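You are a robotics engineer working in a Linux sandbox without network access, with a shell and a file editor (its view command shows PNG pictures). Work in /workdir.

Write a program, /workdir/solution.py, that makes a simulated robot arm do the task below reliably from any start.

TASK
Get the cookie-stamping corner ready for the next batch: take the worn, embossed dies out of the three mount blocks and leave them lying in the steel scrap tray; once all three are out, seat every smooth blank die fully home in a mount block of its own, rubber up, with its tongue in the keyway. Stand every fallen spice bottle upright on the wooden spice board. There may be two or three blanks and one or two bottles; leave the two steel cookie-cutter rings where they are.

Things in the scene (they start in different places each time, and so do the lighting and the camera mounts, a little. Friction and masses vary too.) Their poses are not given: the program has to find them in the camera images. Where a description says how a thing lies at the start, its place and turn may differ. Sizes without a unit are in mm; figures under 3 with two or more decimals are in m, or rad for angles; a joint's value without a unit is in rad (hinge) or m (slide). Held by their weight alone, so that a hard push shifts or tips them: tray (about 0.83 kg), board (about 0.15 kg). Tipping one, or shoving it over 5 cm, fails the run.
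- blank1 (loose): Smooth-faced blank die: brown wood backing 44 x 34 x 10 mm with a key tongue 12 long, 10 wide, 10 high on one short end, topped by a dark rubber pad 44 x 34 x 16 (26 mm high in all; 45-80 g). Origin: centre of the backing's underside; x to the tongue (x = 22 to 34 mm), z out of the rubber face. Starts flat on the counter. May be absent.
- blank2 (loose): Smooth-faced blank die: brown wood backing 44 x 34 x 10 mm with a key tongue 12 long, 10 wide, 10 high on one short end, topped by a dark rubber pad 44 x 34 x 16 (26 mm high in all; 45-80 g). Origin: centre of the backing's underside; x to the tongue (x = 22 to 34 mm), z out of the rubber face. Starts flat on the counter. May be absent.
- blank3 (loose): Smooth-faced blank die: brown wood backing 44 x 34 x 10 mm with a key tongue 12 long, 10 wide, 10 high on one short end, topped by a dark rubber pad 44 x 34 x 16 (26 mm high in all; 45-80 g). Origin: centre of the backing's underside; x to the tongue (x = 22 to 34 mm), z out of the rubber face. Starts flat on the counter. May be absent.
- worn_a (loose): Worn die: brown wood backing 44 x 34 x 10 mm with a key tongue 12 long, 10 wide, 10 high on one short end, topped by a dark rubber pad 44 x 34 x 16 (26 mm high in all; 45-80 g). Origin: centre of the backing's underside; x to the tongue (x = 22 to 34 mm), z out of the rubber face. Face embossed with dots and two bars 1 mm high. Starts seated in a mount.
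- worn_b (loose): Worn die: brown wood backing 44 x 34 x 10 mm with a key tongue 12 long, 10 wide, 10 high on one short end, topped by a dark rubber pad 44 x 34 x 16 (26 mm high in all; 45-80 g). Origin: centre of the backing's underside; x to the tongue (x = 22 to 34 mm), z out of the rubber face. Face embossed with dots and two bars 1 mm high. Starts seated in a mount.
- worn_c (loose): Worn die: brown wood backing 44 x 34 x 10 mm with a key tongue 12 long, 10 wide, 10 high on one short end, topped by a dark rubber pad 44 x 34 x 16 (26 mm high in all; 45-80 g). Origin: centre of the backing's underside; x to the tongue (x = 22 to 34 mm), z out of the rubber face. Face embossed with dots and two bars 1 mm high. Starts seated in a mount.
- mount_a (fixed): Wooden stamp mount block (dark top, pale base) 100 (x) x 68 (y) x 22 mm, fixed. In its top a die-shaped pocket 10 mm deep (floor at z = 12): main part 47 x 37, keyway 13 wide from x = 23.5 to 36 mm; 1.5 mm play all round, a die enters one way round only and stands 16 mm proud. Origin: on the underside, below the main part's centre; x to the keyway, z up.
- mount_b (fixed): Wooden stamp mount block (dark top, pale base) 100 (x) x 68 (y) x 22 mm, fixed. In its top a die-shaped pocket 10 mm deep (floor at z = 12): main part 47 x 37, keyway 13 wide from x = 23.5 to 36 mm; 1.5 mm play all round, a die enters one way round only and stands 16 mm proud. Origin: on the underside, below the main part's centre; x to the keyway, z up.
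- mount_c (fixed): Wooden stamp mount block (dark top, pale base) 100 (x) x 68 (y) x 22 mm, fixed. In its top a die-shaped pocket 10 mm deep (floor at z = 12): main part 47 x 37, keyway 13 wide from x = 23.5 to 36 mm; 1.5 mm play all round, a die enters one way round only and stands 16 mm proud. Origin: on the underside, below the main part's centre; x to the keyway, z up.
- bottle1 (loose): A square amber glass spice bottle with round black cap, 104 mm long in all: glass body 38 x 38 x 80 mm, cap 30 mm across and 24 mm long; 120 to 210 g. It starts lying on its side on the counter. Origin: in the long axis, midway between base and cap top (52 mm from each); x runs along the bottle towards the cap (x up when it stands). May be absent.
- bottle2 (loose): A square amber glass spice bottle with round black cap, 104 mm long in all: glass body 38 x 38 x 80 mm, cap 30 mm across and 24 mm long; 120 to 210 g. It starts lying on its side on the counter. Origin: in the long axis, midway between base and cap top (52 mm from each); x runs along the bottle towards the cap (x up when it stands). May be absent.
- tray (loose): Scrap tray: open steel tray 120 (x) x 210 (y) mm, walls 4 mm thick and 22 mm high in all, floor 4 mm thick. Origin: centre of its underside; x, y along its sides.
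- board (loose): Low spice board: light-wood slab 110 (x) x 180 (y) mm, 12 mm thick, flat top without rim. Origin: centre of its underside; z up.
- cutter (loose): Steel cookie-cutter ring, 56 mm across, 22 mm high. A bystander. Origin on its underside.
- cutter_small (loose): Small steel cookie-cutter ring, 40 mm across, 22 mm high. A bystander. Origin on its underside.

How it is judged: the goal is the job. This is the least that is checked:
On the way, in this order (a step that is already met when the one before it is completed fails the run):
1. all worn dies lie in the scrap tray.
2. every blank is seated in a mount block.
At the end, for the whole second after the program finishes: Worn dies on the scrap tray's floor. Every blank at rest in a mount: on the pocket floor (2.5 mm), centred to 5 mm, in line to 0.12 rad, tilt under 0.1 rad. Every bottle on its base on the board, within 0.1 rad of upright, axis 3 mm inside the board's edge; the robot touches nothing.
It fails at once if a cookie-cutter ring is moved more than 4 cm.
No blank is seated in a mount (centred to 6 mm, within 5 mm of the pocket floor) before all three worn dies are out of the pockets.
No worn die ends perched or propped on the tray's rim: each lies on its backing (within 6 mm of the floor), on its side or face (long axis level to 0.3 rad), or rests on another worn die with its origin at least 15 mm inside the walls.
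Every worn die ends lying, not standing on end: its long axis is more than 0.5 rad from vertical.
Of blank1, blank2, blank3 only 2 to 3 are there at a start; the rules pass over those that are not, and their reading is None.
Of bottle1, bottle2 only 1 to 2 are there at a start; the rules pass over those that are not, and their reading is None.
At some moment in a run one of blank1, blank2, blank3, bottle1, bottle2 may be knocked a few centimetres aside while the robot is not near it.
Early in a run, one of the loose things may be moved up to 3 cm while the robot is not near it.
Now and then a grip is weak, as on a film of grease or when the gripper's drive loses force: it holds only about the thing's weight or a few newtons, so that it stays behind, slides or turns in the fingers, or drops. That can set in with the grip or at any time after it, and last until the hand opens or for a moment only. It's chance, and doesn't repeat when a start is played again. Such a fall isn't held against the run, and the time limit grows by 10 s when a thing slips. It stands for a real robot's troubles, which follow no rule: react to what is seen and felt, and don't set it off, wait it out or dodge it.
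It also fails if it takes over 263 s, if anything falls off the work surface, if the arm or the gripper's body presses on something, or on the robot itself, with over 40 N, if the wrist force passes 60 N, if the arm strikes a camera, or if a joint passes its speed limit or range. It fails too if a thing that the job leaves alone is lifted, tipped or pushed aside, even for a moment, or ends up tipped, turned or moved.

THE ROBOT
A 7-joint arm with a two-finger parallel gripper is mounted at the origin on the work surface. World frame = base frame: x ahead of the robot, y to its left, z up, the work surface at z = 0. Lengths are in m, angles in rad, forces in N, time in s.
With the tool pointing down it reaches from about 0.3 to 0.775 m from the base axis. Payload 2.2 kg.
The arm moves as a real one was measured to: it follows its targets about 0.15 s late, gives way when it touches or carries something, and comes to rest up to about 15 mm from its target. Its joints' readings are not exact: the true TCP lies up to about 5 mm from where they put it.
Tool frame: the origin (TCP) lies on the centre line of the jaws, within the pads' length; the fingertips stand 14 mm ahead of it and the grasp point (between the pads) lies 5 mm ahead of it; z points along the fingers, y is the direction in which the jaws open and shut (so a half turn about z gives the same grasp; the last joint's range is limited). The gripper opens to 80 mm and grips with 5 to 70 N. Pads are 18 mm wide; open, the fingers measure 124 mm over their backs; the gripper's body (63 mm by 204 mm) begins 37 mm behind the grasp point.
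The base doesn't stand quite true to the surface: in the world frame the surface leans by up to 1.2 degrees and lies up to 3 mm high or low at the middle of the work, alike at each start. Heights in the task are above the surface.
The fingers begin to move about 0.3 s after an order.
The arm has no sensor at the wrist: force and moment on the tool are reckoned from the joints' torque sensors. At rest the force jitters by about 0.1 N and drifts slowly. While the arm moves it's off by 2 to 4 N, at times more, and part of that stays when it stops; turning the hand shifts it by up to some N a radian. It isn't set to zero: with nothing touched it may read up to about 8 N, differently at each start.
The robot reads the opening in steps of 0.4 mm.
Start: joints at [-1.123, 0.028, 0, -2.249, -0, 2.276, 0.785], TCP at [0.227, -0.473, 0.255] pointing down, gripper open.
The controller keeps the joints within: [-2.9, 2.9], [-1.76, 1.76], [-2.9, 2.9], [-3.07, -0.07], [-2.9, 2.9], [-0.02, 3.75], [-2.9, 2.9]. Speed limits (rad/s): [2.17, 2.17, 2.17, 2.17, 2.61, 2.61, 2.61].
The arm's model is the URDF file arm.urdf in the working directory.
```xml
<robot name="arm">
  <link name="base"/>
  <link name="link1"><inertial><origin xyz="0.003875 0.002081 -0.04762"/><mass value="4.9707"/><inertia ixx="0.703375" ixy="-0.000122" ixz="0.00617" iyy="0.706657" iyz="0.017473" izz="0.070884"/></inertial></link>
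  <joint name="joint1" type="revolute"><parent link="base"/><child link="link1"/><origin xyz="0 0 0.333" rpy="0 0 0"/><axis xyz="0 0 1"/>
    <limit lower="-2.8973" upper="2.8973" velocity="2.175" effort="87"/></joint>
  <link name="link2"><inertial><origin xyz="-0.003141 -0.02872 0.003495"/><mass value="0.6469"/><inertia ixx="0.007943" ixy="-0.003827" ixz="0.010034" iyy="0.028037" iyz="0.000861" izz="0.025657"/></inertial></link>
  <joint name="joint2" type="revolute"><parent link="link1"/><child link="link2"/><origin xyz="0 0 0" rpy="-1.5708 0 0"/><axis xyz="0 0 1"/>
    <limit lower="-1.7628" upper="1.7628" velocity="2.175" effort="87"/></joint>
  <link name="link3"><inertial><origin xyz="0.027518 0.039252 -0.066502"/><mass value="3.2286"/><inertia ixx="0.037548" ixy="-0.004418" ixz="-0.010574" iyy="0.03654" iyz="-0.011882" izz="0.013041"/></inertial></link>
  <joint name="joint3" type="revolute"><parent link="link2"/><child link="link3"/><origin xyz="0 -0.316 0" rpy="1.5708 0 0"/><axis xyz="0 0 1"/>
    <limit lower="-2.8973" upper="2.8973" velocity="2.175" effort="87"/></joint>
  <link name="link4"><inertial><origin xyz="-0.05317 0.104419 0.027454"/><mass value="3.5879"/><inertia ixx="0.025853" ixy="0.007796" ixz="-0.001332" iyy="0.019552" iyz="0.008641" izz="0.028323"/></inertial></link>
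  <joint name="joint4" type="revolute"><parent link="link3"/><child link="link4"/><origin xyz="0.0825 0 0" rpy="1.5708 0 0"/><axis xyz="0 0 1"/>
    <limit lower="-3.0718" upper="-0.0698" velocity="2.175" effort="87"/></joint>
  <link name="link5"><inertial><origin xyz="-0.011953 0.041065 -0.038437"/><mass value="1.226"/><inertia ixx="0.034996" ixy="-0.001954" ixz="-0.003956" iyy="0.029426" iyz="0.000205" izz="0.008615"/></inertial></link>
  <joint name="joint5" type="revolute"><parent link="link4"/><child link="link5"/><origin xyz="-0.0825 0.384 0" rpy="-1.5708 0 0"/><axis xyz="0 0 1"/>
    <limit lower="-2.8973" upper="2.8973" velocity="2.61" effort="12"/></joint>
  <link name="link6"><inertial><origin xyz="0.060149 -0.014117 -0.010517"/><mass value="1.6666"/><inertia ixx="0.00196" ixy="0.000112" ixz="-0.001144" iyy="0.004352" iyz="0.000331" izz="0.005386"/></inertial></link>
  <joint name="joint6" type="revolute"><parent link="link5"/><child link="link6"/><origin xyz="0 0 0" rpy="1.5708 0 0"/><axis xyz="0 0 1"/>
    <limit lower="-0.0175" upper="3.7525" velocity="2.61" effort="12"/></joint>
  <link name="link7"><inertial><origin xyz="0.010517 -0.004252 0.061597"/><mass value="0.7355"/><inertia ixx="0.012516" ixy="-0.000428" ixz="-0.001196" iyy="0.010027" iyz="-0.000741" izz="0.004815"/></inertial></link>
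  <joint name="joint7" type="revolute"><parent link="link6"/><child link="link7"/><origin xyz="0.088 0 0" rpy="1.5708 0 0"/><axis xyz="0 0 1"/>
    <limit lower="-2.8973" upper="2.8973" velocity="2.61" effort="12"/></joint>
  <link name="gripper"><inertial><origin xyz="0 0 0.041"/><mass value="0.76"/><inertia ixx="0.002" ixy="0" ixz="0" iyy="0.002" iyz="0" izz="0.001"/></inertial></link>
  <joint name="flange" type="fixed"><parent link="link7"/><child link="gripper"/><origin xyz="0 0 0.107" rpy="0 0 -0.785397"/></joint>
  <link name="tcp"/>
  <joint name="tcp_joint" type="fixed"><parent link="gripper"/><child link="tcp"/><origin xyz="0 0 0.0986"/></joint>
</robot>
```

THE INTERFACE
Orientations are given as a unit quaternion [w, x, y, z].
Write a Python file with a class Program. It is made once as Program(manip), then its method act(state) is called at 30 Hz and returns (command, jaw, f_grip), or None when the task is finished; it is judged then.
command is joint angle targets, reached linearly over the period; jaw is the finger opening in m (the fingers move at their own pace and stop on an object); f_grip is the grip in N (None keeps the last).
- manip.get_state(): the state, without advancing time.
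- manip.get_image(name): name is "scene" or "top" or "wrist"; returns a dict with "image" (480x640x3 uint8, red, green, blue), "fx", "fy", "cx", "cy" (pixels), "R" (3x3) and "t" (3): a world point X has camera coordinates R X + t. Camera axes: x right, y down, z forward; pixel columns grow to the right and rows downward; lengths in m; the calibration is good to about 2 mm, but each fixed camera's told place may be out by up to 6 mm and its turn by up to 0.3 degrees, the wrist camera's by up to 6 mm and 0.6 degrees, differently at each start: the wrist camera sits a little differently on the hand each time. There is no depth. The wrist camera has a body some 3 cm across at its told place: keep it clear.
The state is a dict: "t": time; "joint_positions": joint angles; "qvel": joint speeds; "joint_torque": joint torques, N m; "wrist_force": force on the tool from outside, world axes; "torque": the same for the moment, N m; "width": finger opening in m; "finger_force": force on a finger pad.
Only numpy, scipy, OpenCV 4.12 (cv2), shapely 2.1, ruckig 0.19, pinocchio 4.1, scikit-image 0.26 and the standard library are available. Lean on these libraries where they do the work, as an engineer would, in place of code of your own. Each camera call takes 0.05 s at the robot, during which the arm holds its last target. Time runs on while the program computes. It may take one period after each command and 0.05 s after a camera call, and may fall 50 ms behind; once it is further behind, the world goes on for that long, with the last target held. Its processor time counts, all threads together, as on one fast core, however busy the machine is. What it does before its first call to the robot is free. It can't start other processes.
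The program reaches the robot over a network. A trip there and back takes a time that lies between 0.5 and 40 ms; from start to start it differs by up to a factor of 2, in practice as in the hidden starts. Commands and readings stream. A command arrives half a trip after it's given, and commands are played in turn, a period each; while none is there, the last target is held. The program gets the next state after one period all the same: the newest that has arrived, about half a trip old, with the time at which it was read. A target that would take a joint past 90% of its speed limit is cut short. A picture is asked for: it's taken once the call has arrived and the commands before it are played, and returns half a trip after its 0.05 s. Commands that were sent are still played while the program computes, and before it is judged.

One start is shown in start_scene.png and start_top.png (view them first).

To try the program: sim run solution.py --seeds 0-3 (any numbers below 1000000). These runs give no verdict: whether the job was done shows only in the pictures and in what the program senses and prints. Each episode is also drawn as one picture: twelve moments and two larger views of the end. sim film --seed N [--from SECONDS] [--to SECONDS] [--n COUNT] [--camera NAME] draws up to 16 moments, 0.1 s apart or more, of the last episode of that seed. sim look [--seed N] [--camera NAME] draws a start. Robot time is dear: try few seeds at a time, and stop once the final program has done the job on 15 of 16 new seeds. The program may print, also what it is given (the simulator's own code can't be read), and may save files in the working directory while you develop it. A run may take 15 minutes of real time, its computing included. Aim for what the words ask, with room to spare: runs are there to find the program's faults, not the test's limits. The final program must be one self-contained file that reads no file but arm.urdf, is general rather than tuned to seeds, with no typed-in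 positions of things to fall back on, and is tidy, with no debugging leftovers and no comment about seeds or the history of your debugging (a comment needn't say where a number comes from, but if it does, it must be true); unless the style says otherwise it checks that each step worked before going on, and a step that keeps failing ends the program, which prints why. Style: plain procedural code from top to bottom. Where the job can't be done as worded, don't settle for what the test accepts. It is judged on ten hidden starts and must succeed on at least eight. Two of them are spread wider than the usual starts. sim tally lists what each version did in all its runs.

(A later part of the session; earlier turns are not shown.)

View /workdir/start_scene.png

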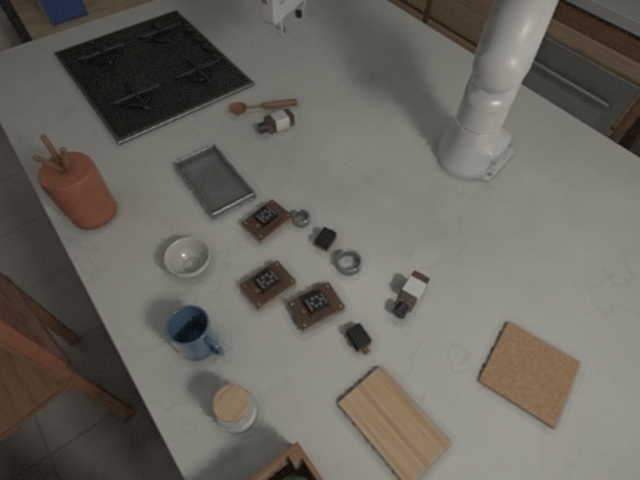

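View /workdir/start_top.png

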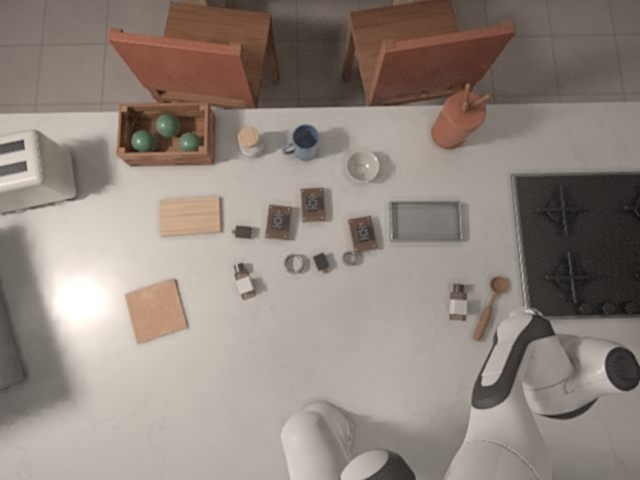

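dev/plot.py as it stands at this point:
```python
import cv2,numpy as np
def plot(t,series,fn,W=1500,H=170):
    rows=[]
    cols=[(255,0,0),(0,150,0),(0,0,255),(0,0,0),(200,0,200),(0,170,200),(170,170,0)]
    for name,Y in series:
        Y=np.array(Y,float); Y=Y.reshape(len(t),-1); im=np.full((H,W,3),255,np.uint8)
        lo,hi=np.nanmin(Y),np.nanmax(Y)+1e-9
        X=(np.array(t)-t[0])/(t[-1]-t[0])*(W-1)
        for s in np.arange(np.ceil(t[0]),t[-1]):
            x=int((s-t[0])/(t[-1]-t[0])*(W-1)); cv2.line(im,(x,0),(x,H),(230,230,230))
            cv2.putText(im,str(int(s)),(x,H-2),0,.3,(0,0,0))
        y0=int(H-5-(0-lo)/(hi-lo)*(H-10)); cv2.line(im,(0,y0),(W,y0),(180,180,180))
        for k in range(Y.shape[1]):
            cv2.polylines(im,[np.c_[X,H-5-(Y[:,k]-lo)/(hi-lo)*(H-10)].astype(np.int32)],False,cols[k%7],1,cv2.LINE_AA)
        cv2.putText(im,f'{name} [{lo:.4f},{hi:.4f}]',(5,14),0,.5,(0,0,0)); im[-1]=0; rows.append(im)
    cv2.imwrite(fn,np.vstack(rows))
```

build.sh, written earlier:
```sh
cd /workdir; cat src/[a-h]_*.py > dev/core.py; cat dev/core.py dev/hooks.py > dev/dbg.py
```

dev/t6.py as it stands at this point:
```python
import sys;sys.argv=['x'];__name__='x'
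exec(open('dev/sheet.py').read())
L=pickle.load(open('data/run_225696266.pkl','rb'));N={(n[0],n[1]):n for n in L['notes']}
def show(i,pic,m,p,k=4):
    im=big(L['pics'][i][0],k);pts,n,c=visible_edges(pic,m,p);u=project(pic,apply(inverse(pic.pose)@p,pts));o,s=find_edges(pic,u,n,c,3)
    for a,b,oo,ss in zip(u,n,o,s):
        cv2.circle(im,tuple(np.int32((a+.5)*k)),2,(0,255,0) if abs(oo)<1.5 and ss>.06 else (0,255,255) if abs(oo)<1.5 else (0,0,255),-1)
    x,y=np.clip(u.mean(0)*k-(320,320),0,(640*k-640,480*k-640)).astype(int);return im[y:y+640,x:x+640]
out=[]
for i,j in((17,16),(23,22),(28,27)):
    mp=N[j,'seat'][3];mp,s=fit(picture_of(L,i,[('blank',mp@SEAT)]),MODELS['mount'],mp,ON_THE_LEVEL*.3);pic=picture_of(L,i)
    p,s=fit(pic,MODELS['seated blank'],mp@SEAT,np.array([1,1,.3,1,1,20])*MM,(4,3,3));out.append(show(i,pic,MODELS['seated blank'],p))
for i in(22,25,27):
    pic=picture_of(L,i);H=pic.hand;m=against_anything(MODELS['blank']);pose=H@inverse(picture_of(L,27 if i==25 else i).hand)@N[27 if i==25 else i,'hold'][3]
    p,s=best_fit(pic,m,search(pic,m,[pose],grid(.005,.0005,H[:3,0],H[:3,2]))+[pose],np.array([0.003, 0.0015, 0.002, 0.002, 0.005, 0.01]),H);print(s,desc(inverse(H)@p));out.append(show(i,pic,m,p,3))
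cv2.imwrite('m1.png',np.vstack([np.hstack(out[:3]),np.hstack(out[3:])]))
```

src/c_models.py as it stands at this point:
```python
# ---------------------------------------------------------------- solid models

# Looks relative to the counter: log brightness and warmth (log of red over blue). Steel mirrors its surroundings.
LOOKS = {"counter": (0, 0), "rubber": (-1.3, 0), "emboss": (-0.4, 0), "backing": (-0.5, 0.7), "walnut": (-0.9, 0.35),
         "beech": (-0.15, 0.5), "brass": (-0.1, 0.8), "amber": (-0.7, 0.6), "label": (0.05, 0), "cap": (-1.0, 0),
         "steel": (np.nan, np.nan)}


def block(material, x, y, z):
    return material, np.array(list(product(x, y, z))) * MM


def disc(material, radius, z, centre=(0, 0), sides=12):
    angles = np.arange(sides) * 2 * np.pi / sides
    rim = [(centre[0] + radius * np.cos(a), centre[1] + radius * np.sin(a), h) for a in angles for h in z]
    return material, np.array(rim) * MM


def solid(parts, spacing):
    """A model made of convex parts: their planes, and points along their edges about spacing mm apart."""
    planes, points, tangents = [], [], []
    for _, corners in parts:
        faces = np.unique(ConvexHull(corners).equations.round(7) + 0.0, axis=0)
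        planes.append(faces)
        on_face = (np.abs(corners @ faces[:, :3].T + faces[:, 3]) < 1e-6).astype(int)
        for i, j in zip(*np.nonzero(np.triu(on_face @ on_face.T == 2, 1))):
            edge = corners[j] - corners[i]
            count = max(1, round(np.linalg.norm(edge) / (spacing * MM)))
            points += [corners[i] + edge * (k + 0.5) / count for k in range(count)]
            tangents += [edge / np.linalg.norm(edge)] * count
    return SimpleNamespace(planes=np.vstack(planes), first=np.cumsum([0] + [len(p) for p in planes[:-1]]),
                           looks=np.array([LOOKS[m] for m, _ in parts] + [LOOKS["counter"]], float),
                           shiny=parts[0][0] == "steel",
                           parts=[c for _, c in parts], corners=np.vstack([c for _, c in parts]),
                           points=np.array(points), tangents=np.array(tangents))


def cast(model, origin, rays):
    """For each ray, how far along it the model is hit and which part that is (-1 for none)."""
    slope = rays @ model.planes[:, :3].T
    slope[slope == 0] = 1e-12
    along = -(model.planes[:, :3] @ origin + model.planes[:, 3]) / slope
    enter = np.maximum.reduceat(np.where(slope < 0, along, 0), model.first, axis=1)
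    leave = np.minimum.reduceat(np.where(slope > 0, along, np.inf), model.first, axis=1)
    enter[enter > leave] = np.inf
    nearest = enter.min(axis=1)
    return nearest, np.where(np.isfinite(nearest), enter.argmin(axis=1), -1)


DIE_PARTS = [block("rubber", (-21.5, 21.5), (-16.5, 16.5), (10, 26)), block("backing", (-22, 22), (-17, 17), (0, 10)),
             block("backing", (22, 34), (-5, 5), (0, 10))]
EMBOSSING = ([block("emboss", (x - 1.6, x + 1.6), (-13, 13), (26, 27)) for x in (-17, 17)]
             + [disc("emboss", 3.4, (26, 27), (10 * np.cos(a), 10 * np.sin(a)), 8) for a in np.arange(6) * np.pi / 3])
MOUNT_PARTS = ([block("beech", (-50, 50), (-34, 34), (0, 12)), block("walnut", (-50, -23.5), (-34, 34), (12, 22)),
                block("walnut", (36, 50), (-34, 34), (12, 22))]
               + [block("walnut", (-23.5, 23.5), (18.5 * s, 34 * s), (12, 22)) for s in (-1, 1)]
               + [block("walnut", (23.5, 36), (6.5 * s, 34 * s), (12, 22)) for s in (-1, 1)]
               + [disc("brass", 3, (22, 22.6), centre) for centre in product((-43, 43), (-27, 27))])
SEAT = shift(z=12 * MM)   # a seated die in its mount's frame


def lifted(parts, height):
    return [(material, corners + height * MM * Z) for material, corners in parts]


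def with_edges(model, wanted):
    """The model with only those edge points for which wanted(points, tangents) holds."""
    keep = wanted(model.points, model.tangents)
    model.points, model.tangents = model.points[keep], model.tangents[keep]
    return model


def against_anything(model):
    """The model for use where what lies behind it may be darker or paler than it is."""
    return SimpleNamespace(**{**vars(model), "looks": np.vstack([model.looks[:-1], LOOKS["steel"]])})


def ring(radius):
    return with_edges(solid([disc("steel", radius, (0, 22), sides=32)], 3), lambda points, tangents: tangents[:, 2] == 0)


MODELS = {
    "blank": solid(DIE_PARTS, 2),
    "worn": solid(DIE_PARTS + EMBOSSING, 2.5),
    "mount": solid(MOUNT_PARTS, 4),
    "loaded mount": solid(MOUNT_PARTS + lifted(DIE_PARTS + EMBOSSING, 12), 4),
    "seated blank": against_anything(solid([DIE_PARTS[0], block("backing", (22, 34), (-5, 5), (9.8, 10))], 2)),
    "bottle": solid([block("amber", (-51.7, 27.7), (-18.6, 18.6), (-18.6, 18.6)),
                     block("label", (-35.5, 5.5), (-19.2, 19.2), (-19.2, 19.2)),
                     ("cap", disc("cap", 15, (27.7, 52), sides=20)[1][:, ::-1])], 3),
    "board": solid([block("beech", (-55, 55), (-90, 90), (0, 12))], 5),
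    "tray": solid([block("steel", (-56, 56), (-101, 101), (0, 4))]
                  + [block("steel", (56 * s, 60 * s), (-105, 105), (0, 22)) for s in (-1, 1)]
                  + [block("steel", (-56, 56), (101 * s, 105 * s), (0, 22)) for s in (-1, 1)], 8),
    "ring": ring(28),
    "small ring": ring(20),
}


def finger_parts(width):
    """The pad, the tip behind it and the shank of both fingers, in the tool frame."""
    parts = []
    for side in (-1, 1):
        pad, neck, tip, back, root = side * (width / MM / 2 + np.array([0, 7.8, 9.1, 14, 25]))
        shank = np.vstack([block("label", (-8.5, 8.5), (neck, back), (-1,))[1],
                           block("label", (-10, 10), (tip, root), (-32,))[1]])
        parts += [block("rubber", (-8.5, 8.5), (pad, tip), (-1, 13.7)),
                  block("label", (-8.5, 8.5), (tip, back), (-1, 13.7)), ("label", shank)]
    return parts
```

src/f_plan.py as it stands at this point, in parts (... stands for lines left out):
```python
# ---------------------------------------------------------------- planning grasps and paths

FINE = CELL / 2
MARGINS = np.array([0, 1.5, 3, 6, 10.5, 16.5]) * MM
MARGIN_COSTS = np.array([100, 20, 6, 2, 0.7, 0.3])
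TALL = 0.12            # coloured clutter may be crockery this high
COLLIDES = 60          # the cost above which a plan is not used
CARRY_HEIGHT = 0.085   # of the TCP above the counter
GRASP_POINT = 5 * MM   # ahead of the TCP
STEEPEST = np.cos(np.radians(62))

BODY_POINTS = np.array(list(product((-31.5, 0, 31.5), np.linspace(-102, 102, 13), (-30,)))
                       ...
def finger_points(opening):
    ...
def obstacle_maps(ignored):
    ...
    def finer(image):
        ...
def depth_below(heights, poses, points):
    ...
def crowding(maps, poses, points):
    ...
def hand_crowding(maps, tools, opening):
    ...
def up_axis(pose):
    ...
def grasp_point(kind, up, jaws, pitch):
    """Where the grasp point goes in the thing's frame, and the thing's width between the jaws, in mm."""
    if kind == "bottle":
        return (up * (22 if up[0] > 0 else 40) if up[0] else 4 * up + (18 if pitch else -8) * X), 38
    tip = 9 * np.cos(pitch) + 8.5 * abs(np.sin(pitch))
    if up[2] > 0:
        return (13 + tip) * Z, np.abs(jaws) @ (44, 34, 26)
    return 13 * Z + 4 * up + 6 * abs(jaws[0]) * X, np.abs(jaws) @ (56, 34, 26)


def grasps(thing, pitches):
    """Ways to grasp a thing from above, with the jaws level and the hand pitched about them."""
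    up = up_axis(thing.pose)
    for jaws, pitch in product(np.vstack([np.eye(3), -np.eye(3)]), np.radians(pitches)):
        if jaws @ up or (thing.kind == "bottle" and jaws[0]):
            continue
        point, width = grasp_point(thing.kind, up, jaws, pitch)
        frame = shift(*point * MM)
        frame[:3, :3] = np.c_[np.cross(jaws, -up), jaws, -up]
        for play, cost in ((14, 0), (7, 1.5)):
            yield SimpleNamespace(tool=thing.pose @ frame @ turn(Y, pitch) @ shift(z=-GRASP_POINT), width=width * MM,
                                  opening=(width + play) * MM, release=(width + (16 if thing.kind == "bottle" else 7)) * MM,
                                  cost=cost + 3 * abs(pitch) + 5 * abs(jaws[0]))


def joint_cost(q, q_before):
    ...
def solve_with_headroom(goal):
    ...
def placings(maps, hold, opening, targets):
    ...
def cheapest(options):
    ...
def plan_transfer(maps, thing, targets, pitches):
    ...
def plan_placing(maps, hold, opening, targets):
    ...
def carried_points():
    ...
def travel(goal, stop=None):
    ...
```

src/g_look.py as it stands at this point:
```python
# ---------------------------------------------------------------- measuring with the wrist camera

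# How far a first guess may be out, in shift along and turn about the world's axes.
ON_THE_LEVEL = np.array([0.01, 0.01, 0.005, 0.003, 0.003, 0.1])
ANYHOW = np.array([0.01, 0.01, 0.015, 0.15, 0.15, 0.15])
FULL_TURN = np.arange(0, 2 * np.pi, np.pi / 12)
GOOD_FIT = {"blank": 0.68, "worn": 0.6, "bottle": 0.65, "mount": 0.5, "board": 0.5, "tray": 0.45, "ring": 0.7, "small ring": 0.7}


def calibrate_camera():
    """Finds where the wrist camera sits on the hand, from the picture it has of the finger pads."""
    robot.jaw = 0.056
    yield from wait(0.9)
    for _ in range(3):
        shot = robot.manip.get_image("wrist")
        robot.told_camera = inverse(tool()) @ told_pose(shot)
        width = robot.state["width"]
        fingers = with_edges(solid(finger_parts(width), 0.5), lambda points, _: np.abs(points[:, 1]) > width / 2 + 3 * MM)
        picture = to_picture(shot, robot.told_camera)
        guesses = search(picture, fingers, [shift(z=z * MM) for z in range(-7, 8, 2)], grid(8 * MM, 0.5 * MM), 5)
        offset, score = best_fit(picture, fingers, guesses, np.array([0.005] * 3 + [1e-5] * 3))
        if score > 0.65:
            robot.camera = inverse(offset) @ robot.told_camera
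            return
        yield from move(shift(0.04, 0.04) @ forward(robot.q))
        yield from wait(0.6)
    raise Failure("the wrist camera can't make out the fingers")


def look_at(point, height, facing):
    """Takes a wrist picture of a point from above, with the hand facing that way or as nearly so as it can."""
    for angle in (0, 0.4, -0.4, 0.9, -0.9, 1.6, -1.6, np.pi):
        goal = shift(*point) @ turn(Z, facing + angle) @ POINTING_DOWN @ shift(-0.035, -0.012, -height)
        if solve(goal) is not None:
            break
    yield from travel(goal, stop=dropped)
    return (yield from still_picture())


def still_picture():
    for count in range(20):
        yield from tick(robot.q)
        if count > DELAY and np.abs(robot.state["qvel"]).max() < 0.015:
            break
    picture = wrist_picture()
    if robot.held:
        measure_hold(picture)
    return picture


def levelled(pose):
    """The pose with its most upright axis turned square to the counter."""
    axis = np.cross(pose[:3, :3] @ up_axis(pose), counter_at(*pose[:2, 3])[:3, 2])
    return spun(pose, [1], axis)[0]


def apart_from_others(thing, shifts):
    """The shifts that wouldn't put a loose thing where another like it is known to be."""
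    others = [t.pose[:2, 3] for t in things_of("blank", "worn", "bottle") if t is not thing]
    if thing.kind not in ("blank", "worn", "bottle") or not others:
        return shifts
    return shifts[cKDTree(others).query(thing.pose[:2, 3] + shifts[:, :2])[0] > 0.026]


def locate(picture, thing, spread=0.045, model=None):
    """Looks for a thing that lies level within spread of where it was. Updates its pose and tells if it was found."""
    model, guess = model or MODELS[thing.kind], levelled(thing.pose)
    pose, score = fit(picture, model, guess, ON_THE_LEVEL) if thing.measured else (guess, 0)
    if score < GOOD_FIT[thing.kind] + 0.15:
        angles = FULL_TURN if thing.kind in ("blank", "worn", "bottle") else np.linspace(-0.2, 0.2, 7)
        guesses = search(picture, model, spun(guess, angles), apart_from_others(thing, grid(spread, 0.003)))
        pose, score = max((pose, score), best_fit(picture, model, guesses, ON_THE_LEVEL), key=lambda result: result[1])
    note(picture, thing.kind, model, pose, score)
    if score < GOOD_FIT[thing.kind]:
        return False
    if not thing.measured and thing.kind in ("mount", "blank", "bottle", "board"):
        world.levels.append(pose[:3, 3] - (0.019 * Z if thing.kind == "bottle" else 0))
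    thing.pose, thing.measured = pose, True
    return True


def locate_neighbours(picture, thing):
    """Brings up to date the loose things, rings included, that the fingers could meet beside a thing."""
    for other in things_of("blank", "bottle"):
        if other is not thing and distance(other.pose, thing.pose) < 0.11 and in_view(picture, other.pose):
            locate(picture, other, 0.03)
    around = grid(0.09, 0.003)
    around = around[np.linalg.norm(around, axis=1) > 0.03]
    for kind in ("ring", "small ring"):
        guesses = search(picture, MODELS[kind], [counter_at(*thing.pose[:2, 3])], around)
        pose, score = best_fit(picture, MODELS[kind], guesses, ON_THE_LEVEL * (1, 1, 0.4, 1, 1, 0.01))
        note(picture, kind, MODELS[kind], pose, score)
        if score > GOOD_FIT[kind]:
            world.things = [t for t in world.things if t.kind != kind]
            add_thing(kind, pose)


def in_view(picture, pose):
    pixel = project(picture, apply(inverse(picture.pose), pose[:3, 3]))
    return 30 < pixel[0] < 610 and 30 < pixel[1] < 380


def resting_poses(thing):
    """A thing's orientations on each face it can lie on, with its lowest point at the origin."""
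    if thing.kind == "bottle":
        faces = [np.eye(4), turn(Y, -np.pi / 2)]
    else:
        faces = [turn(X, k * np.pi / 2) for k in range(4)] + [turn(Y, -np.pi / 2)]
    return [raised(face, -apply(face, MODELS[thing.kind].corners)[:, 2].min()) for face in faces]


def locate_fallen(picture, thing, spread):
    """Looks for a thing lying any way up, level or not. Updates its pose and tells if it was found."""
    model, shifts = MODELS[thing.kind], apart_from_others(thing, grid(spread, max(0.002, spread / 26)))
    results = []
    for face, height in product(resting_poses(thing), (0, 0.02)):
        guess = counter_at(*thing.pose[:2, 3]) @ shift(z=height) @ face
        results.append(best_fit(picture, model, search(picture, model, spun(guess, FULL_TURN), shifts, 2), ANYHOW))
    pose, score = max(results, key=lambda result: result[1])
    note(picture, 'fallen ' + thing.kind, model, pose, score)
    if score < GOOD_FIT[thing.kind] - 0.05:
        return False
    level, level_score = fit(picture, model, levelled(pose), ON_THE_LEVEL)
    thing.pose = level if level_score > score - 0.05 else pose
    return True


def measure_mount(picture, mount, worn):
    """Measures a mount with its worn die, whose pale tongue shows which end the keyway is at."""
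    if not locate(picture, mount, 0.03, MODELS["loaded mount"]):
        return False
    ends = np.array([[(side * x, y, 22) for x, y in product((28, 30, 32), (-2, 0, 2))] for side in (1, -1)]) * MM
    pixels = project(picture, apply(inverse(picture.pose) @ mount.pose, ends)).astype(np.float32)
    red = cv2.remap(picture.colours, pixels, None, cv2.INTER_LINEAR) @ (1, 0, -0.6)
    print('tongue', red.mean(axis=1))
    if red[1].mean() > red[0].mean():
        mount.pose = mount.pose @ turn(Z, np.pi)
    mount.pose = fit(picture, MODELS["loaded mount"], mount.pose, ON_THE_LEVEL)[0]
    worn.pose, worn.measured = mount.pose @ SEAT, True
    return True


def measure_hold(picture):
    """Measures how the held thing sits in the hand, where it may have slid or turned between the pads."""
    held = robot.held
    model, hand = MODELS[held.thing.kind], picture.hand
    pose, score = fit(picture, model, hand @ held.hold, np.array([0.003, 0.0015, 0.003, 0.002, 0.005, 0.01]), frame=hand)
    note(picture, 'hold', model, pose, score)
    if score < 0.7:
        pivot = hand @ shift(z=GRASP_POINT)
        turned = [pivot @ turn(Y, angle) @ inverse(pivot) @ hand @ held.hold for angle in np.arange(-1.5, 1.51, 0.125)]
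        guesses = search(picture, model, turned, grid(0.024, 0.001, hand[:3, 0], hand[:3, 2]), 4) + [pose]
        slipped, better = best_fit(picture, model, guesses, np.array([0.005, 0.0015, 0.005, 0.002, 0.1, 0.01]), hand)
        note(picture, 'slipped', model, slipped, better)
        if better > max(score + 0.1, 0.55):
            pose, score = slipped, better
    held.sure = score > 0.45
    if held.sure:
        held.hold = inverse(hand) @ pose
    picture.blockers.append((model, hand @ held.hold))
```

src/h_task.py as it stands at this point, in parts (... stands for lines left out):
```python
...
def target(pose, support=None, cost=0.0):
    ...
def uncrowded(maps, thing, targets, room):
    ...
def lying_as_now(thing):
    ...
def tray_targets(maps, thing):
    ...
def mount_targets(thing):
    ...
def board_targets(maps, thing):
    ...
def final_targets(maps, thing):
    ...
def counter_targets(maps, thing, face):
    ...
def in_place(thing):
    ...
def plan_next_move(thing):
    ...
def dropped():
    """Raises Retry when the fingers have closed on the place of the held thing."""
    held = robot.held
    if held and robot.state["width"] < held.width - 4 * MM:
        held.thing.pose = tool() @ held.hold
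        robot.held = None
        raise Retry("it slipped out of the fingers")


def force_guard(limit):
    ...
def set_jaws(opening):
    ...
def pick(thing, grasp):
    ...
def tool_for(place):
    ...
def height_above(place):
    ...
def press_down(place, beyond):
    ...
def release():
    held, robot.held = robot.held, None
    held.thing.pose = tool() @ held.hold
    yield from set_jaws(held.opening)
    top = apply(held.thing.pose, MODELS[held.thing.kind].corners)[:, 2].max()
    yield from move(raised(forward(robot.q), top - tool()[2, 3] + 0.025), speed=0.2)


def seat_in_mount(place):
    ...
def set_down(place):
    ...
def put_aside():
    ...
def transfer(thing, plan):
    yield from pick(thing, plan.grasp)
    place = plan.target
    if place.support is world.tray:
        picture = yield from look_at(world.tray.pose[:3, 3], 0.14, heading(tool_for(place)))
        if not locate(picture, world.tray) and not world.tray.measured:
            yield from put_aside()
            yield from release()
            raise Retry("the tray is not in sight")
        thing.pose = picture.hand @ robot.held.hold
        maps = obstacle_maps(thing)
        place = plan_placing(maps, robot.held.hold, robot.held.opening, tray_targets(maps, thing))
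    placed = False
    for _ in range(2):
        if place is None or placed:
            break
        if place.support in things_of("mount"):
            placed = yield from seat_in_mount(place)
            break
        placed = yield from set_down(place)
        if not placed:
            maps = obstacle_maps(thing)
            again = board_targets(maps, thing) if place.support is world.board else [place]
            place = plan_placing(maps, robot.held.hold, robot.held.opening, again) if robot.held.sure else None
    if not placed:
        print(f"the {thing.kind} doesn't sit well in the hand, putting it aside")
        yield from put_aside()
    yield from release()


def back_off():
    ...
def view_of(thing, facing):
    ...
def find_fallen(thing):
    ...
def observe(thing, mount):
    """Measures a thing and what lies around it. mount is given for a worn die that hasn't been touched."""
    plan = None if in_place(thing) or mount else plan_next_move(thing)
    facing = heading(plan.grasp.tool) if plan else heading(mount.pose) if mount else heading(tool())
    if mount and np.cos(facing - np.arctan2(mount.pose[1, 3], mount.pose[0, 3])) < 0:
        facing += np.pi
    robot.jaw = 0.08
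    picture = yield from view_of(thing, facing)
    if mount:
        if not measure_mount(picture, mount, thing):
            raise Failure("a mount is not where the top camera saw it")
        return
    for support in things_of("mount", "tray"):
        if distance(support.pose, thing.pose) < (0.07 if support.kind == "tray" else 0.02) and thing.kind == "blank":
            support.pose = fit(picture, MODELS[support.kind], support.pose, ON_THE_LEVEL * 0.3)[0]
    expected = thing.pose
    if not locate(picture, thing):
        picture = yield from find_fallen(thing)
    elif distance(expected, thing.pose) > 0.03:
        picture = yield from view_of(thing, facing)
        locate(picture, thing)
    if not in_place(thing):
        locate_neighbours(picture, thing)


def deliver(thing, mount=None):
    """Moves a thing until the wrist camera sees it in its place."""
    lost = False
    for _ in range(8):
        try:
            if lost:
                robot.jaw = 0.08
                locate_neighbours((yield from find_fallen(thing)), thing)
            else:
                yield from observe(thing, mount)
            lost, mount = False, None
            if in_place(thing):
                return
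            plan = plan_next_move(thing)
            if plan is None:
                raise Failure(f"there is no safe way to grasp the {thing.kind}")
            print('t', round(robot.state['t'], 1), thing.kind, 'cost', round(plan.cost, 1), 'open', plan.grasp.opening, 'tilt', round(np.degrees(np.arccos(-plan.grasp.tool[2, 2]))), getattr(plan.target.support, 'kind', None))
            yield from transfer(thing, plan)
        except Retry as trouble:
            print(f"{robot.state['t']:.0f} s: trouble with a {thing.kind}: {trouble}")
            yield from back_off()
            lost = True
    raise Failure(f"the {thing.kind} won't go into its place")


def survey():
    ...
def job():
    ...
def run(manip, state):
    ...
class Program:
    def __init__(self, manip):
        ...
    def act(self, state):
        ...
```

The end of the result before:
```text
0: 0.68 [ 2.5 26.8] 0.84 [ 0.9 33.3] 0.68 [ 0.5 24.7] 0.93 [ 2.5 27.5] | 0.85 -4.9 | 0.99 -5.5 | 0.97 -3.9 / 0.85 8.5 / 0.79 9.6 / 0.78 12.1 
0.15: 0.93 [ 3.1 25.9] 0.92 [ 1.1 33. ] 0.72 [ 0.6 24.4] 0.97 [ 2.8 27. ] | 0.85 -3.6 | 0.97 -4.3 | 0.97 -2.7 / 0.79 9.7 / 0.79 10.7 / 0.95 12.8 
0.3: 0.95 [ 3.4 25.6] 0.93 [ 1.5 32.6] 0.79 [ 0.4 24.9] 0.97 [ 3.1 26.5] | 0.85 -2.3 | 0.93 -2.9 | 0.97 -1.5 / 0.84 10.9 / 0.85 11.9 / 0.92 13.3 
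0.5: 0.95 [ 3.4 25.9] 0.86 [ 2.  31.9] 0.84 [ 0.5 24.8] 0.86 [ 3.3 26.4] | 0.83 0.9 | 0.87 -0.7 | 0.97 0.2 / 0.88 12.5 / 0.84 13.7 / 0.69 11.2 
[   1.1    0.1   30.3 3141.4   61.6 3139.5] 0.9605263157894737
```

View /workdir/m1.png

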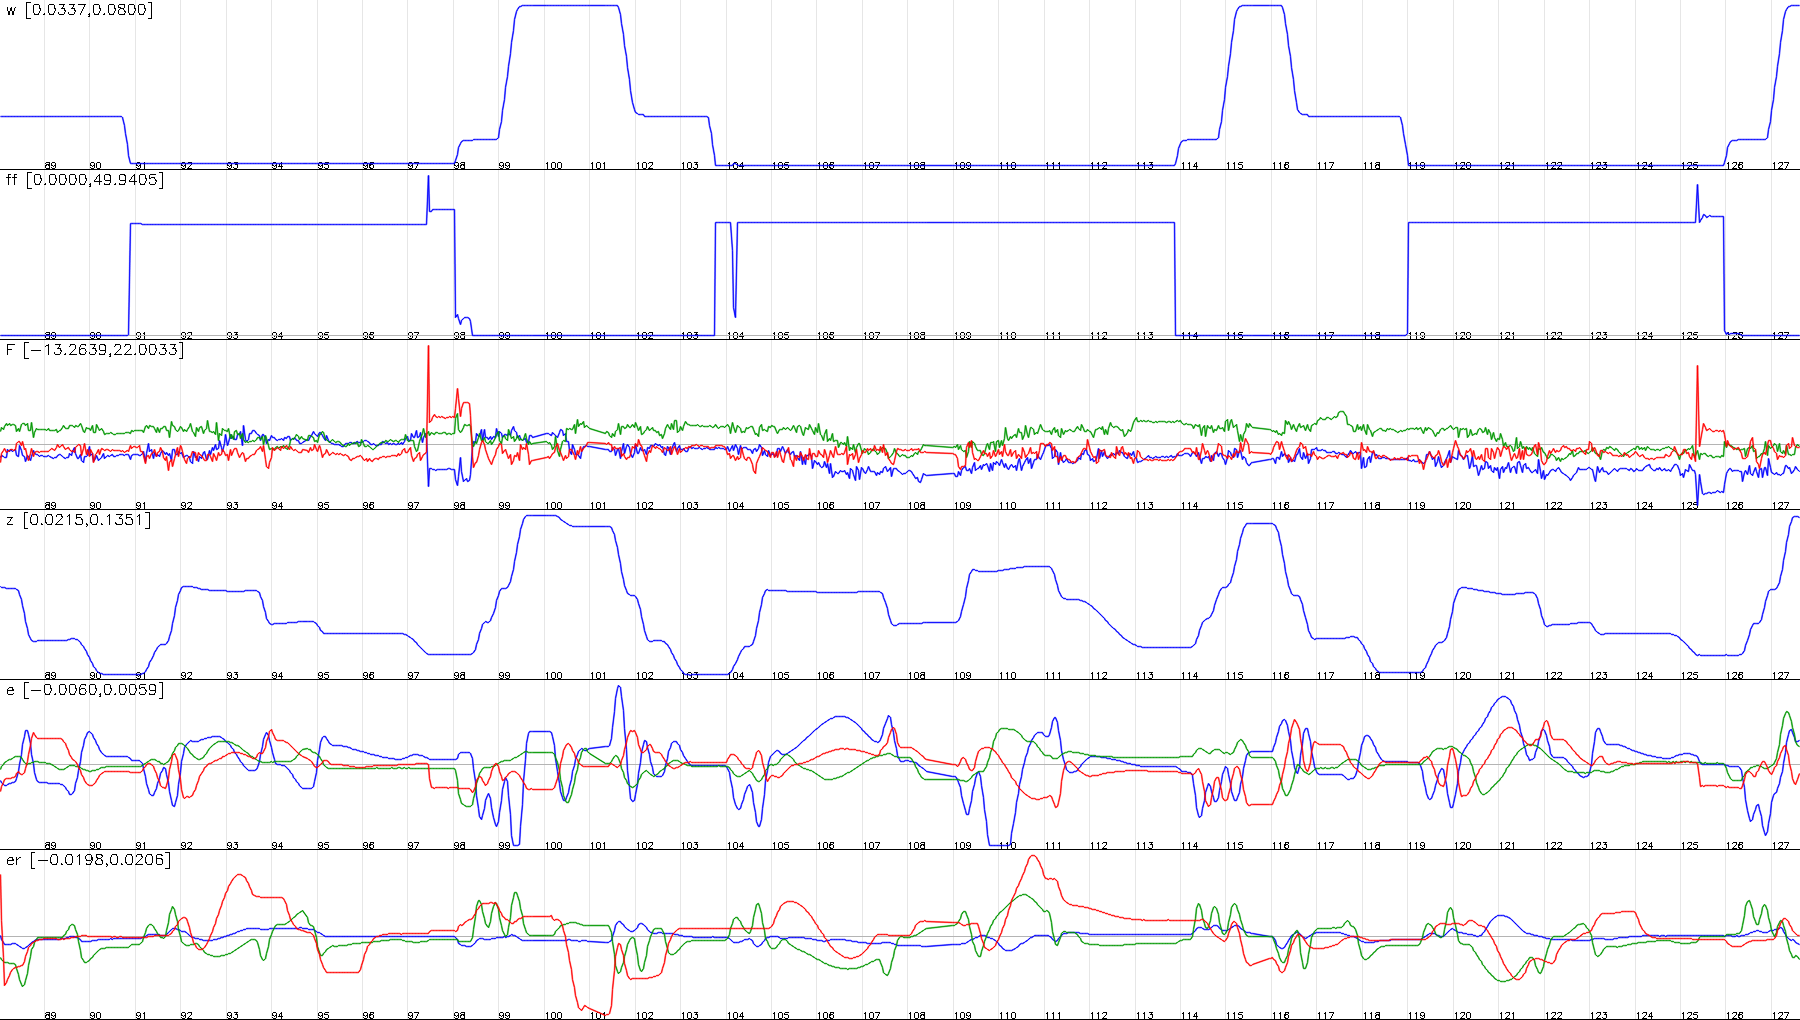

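```bash
cd /workdir; cat > dev/tp.py <<'EOF'
import sys;A=sys.argv;__name__='x'
exec(open('dev/sheet.py').read());sys.path.insert(0,'dev');from plot import plot
L=pickle.load(open(A[1],'rb'))
T=[k for k in L['ticks'] if float(A[2])<k[0]['t']<float(A[3])];t=np.array([k[0]['t'] for k in T])
e=np.array([pose_error(forward(T[max(i-3,0)][1]),forward(k[0]['joint_positions'])) for i,k in enumerate(T)])
plot(t,[('w',[k[0]['width'] for k in T]),('ff',[k[0]['finger_force'] for k in T]),('F',[k[0]['wrist_force'] for k in T]),('z',[forward(k[0]['joint_positions'])[2,3] for k in T]),('e',e[:,:3].clip(-.006,.006)),('er',e[:,3:].clip(-.03,.03))],'m1.png',W=1800)
EOF
python dev/tp.py data/run_225696266.pkl 7 62
```

View /workdir/m1.png

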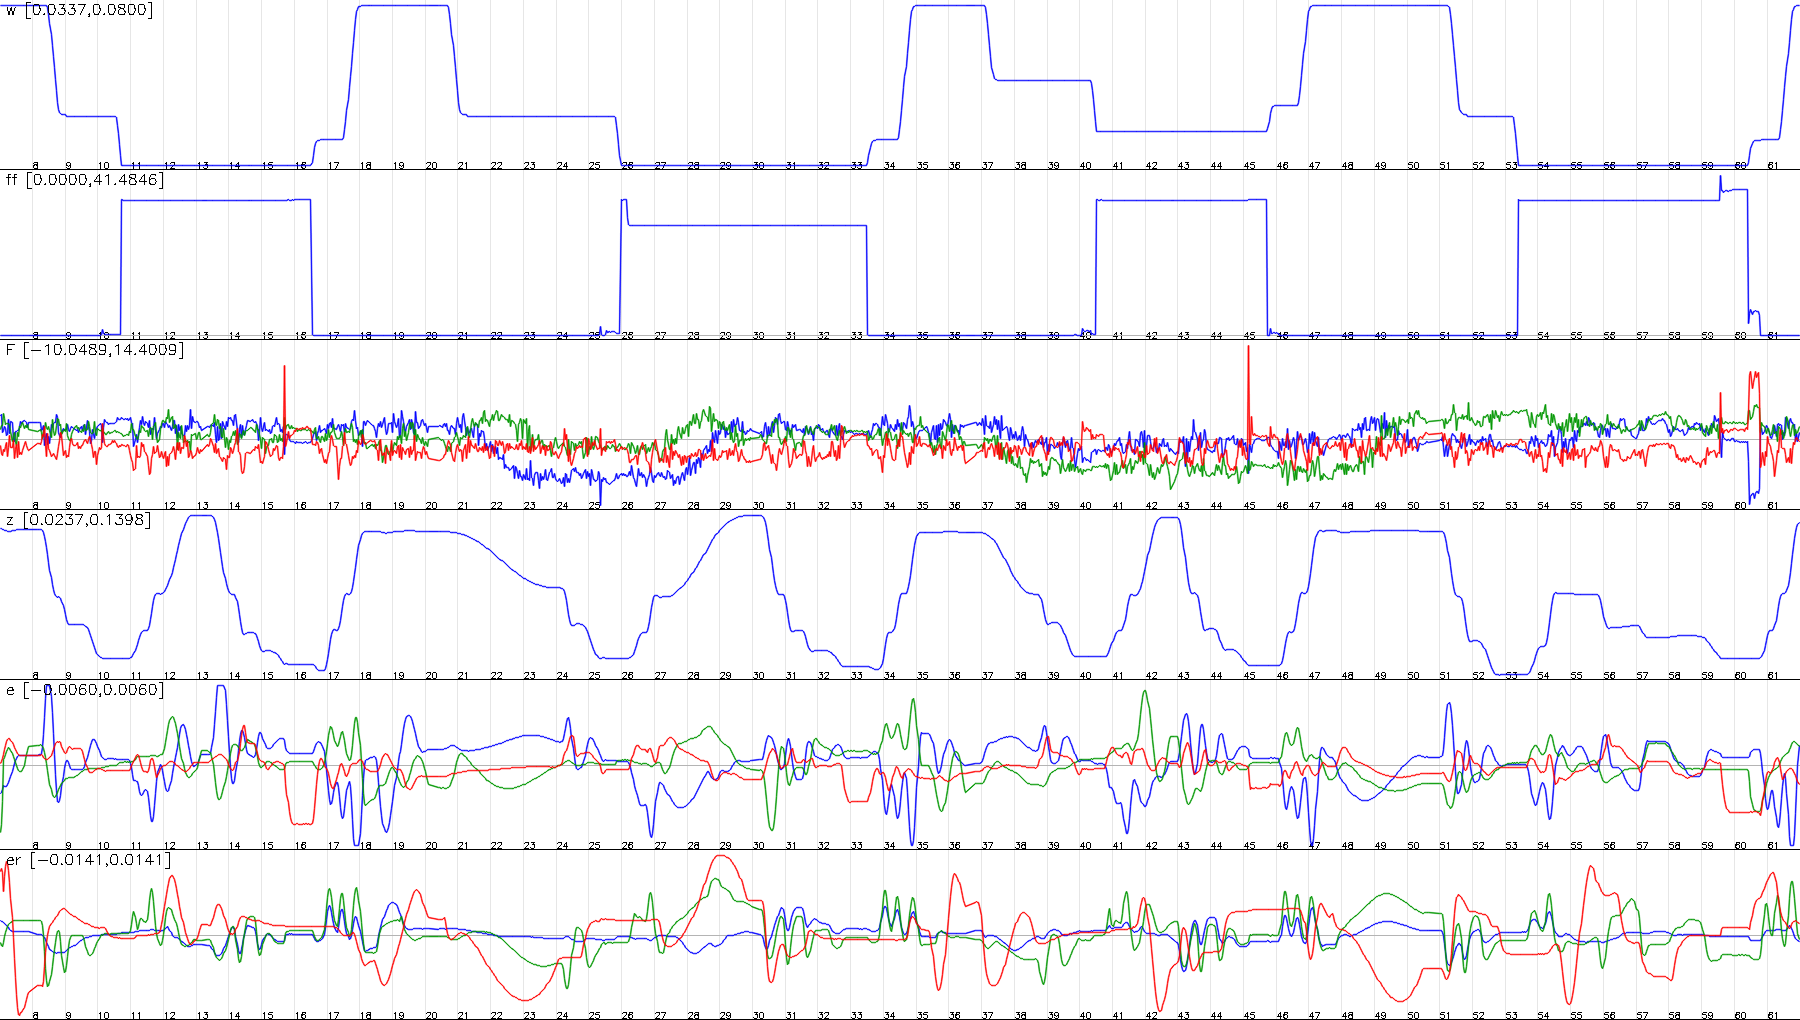

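```bash
cd /workdir; python - <<'EOF'
def sub(f,*pairs):
    s=open(f).read()
    for a,b in pairs:
        assert a in s,(f,a); s=s.replace(a,b)
    open(f,'w').write(s)
sub('src/c_models.py',("(-21.5, 21.5), (-16.5, 16.5)","(-21.8, 21.8), (-16.8, 16.8)"),("(-1, 13.7)","(-4, 10.7)"),("(-1,)","(-4,)"),("(-32,)","(-35,)"))
sub('src/f_plan.py',("TALL = 0.12 ","TALL = 0.10 "),("(13 + tip)","(13.5 + tip)"),
('''        point, width = grasp_point(thing.kind, up, jaws, pitch)
        frame = shift(*point * MM)
        frame[:3, :3] = np.c_[np.cross(jaws, -up), jaws, -up]
        for play, cost in ((14, 0), (7, 1.5)):
''','''        point, width = grasp_point(thing.kind, up, jaws, pitch)
        for play, higher, cost in ((14, 0, 0), (7, 0, 1.5), (14, 4, 6), (7, 4, 7.5)):
            frame = shift(*(point + higher * up) * MM)
            frame[:3, :3] = np.c_[np.cross(jaws, -up), jaws, -up]
'''))
s=open('src/g_look.py').read()
s=s[:s.index("def measure_hold")]+'''def confirm_seated(picture, blank):
    """Tells whether a blank looks seated in the nearest mount, and no other pose there explains the picture clearly better."""
    mount = min(things_of("mount"), key=lambda mount: distance(mount.pose, blank.pose))
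    around_blank = SimpleNamespace(**{**vars(picture), "blockers": picture.blockers + [(MODELS["blank"], mount.pose @ SEAT)]})
    seat = fit(around_blank, MODELS["mount"], mount.pose, ON_THE_LEVEL * 0.3)[0] @ SEAT
    model = MODELS["seated blank"]
    pose, score = fit(picture, model, seat, np.array([0.001, 0.001, 0.0005, 0.001, 0.001, 0.02]), (4, 3, 3))
    perched = [seat @ shift(z=0.005) @ turn(axis, 0.2) for axis in (X, -X, Y, -Y)] + [raised(seat, 0.01)]
    rival = best_fit(picture, model, perched, ANYHOW * 0.3)[1]
    note(picture, 'seated', model, pose, score); print('rival', rival)
    blank.pose = mount.pose @ inverse(seat @ inverse(SEAT)) @ pose
    return score > max(0.6, rival - 0.15)


def measure_hold(picture):
    """Measures how the held thing sits in the hand, where it may have slid or turned between the pads."""
    held, hand = robot.held, picture.hand
    model, pivot = against_anything(MODELS[held.thing.kind]), hand @ shift(z=GRASP_POINT)
    pose, score = hand @ held.hold, 0
    for spread, angles, swing, gain in ((0.005, [0], 0.004, 0), (0.008, (-0.2, -0.1, 0, 0.1, 0.2), 0.08, 0.1),
                                        (0.024, np.arange(-1.5, 1.51, 0.125), 0.08, 0.15)):
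        turned = [pivot @ turn(Y, angle) @ inverse(pivot) @ hand @ held.hold for angle in angles]
        guesses = search(picture, model, turned, grid(spread, 0.001, hand[:3, 0], hand[:3, 2]), 4) + [pose]
        result = best_fit(picture, model, guesses, np.array([0.003, 0.0015, 0.003, 0.002, swing, 0.01]), hand)
        note(picture, 'hold', MODELS[held.thing.kind], *result)
        if result[1] > score + gain:
            pose, score = result
        if score > (0.85 if gain == 0 else 0.7):
            break
    held.sure = score > 0.55
    if held.sure:
        held.hold = inverse(hand) @ pose
    picture.blockers.append((MODELS[held.thing.kind], hand @ held.hold))


'''
open('src/g_look.py','w').write(s)
sub('src/g_look.py',('''        pose, score = max((pose, score), best_fit(picture, model, guesses, ON_THE_LEVEL), key=lambda result: result[1])
''','''        pose, score = max((pose, score), best_fit(picture, model, guesses, ON_THE_LEVEL), key=lambda result: result[1])
    if thing.kind == "tray":   # its walls show as several lines side by side, and a fit can catch on the wrong one
        pose, score = best_fit(picture, model, [shift(*step) @ pose for step in grid(0.004, 0.004)], ON_THE_LEVEL)
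'''),('''    for face, height in product(resting_poses(thing), (0, 0.02)):
        guess = counter_at(*thing.pose[:2, 3]) @ shift(z=height) @ face
''','''    for face in resting_poses(thing):
        guess = counter_at(*thing.pose[:2, 3]) @ shift(z=0.008) @ face
'''),("    results = []\n","    results = [fit(picture, model, thing.pose, ANYHOW)]\n"),("spread / 26","spread / 22"),
('"ring": 0.7, "small ring": 0.7','"ring": 0.6, "small ring": 0.6'),('"tray": 0.45','"tray": 0.4'))
sub('src/h_task.py',('''    for support in things_of("mount", "tray"):
        if distance(support.pose, thing.pose) < (0.07 if support.kind == "tray" else 0.02) and thing.kind == "blank":
            support.pose = fit(picture, MODELS[support.kind], support.pose, ON_THE_LEVEL * 0.3)[0]
    expected = thing.pose
    if not locate(picture, thing):
''','''    expected = thing.pose
    if thing.kind == "blank" and in_place(thing):
        if confirm_seated(picture, thing):
            return
        if not locate_fallen(picture, thing, 0.02):
            picture = yield from find_fallen(thing)
    elif not locate(picture, thing):
'''),("world.tray.pose[:3, 3], 0.14","world.tray.pose[:3, 3] - 0.01 * X, 0.16"),
('''    held.thing.pose = tool() @ held.hold
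    yield from set_jaws(held.opening)
''','''    held.thing.pose = tool() @ held.hold
    yield from move(tool(), touching=True)
    yield from set_jaws(held.opening)
'''),
('''    lost = False
    for _ in range(8):
        try:
''','''    lost = False
    for _ in range(8):
        before = thing.pose
        try:
'''),('''            lost, mount = False, None
''','''            lost, mount, before = False, None, thing.pose
'''),('''            lost = True
''','''            lost = np.linalg.norm((thing.pose - before)[:2, 3]) > 0.01
            if not lost:
                thing.pose = before
'''))
EOF
sh dev/build.sh; sim run dev/dbg.py --seeds 2
```

```text
seed 2: ran (89.55 s, 9.82 s of it while the program computed)
  peaks (forces smoothed over 0.04 s; joint_speed as a share of its limit): {'wrist_N': 22.33, 'joint_speed': 0.67}
  printed:
        #2 blank 0.28 [ 5.604e+02 -1.114e+02 -3.000e-01]
    found ['mount', 'mount', 'mount', 'board', 'bottle', 'bottle', 'blank', 'blank', 'tray']
        #3 mount 0.79 [690.2 -57.3   0.7]
    tongue [43.47339325 76.33630371]
    t 7.5 worn cost 1.1 open 0.048 tilt 0 tray
        #4 hold 0.71 [-0.9 -0.1  0.3 -0.4 -0.3  5.7]
        #4 hold 0.76 [ -1.4  -0.2   0.4  -0.1 -13.7   4.5]
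        #4 tray 0.68 [ 528.1 -422.4   -5. ]
        #5 hold 0.80 [-0.4 -0.2  0.3 -0.2 -0.2  2.9]
        #5 hold 0.81 [-0.4 -0.2  0.5 -0.4  2.8  3.3]
    set 8.3 [-2.3  2.6  7.4]
        #6 worn 0.87 [ 529.4 -482.2    6.9]
        #7 mount 0.77 [ 627.4 -243.9    2. ]
    tongue [43.15262544 77.38242077]
    t 20.4 worn cost 1.1 open 0.048 tilt 0 tray
        #8 hold 0.77 [-0.8 -0.3  0.3 -0.3 -0.6  6.2]
        #8 hold 0.80 [ -1.3  -0.3   0.4  -0.8 -14.8   9. ]
        #8 tray 0.62 [ 527.6 -417.6   -5.2]
        #9 hold 0.78 [-0.2 -0.1  0.2 -0.2 -0.6  3. ]
        #9 hold 0.80 [ -0.3  -0.   -0.2   0.1 -12.6   3.2]
    set 7.2 [-0.6  0.4  4.9]
        #10 worn 0.90 [ 514.7 -366.6    6.4]
        #11 mount 0.80 [693.8 152.3  -1.1]
    tongue [41.41495141 77.833746  ]
    t 33.4 worn cost 10.6 open 0.058 tilt 20 tray
        #12 hold 0.96 [ 0.1 -0.  -0.9 -0.5  0.2  8.4]
        #12 tray 0.85 [ 528.7 -422.1   -2.5]
        #13 hold 0.91 [-0.2  0.   0.1 -0.3  0.1  2.5]
    set 5.0 [-4.3  1.2  1.5]
        #14 worn 0.77 [ 534.5 -424.8    7.2]
        #15 blank 0.72 [485.3 -66.4  -1.3]
    t 47.9 blank cost 0.3 open 0.048 tilt 0 mount
        #16 hold 0.88 [ 1.2  0.2 -0.2  0.  -0.   1.2]
        #16 seat 0.90 [ 627.2 -243.1    1.4]
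    aligned [-0.1  0.3 -1.   2.   1.4 -0.9]
    pressed -0.7 [-1.1  0.  -3.4]
        #17 seated 0.88 [ 627.8 -244.6   13.7]
    rival 0.8571428571428571
        #18 blank 0.91 [494.   85.5  -0.6]
        #18 ring 0.61 [548.3  33.   -2.2]
        #18 small ring 0.60 [ 5.439e+02  3.930e+01 -2.000e-01]
    t 61.6 blank cost 1.3 open 0.048 tilt 0 mount
        #19 hold 0.84 [ 1.   0.2  0.5 -0.1 -0.5  3. ]
        #19 hold 0.85 [  0.9   0.3   0.1   0.1 -20.9   3.1]
        #19 seat 0.84 [694.1 153.3  -1.1]
    aligned [ 0.5 -0.2  0.1  0.7 -1.1 -2.4]
    pressed 0.0 [-2.9  0.3  0.8]
        #20 seated 0.72 [694.7 152.5  10.9]
    rival 0.9021739130434783
        #20 fallen blank 0.66 [693.1 154.6  22. ]
    t 75.1 blank cost 0.1 open 0.048 tilt 3 mount
    79 s: trouble with a blank: the fingers closed to 2 mm
        #21 blank 0.58 [692.2 155.1  23. ]
        #22 fallen blank 0.69 [729.2 127.5  12.7]
        #23 fallen blank 0.66 [723.5 131.7  19.2]
        #23 ring 0.51 [690.4 145.7  -1.3]
    giving up after 87 s: there is no safe way to grasp the blank
    saved data/run_226096555.pkl cam [ 0.0052 -0.0005 -0.0003]
seed 2 drawn, picture: /workdir/pics/film_4_2.png
1 run
```

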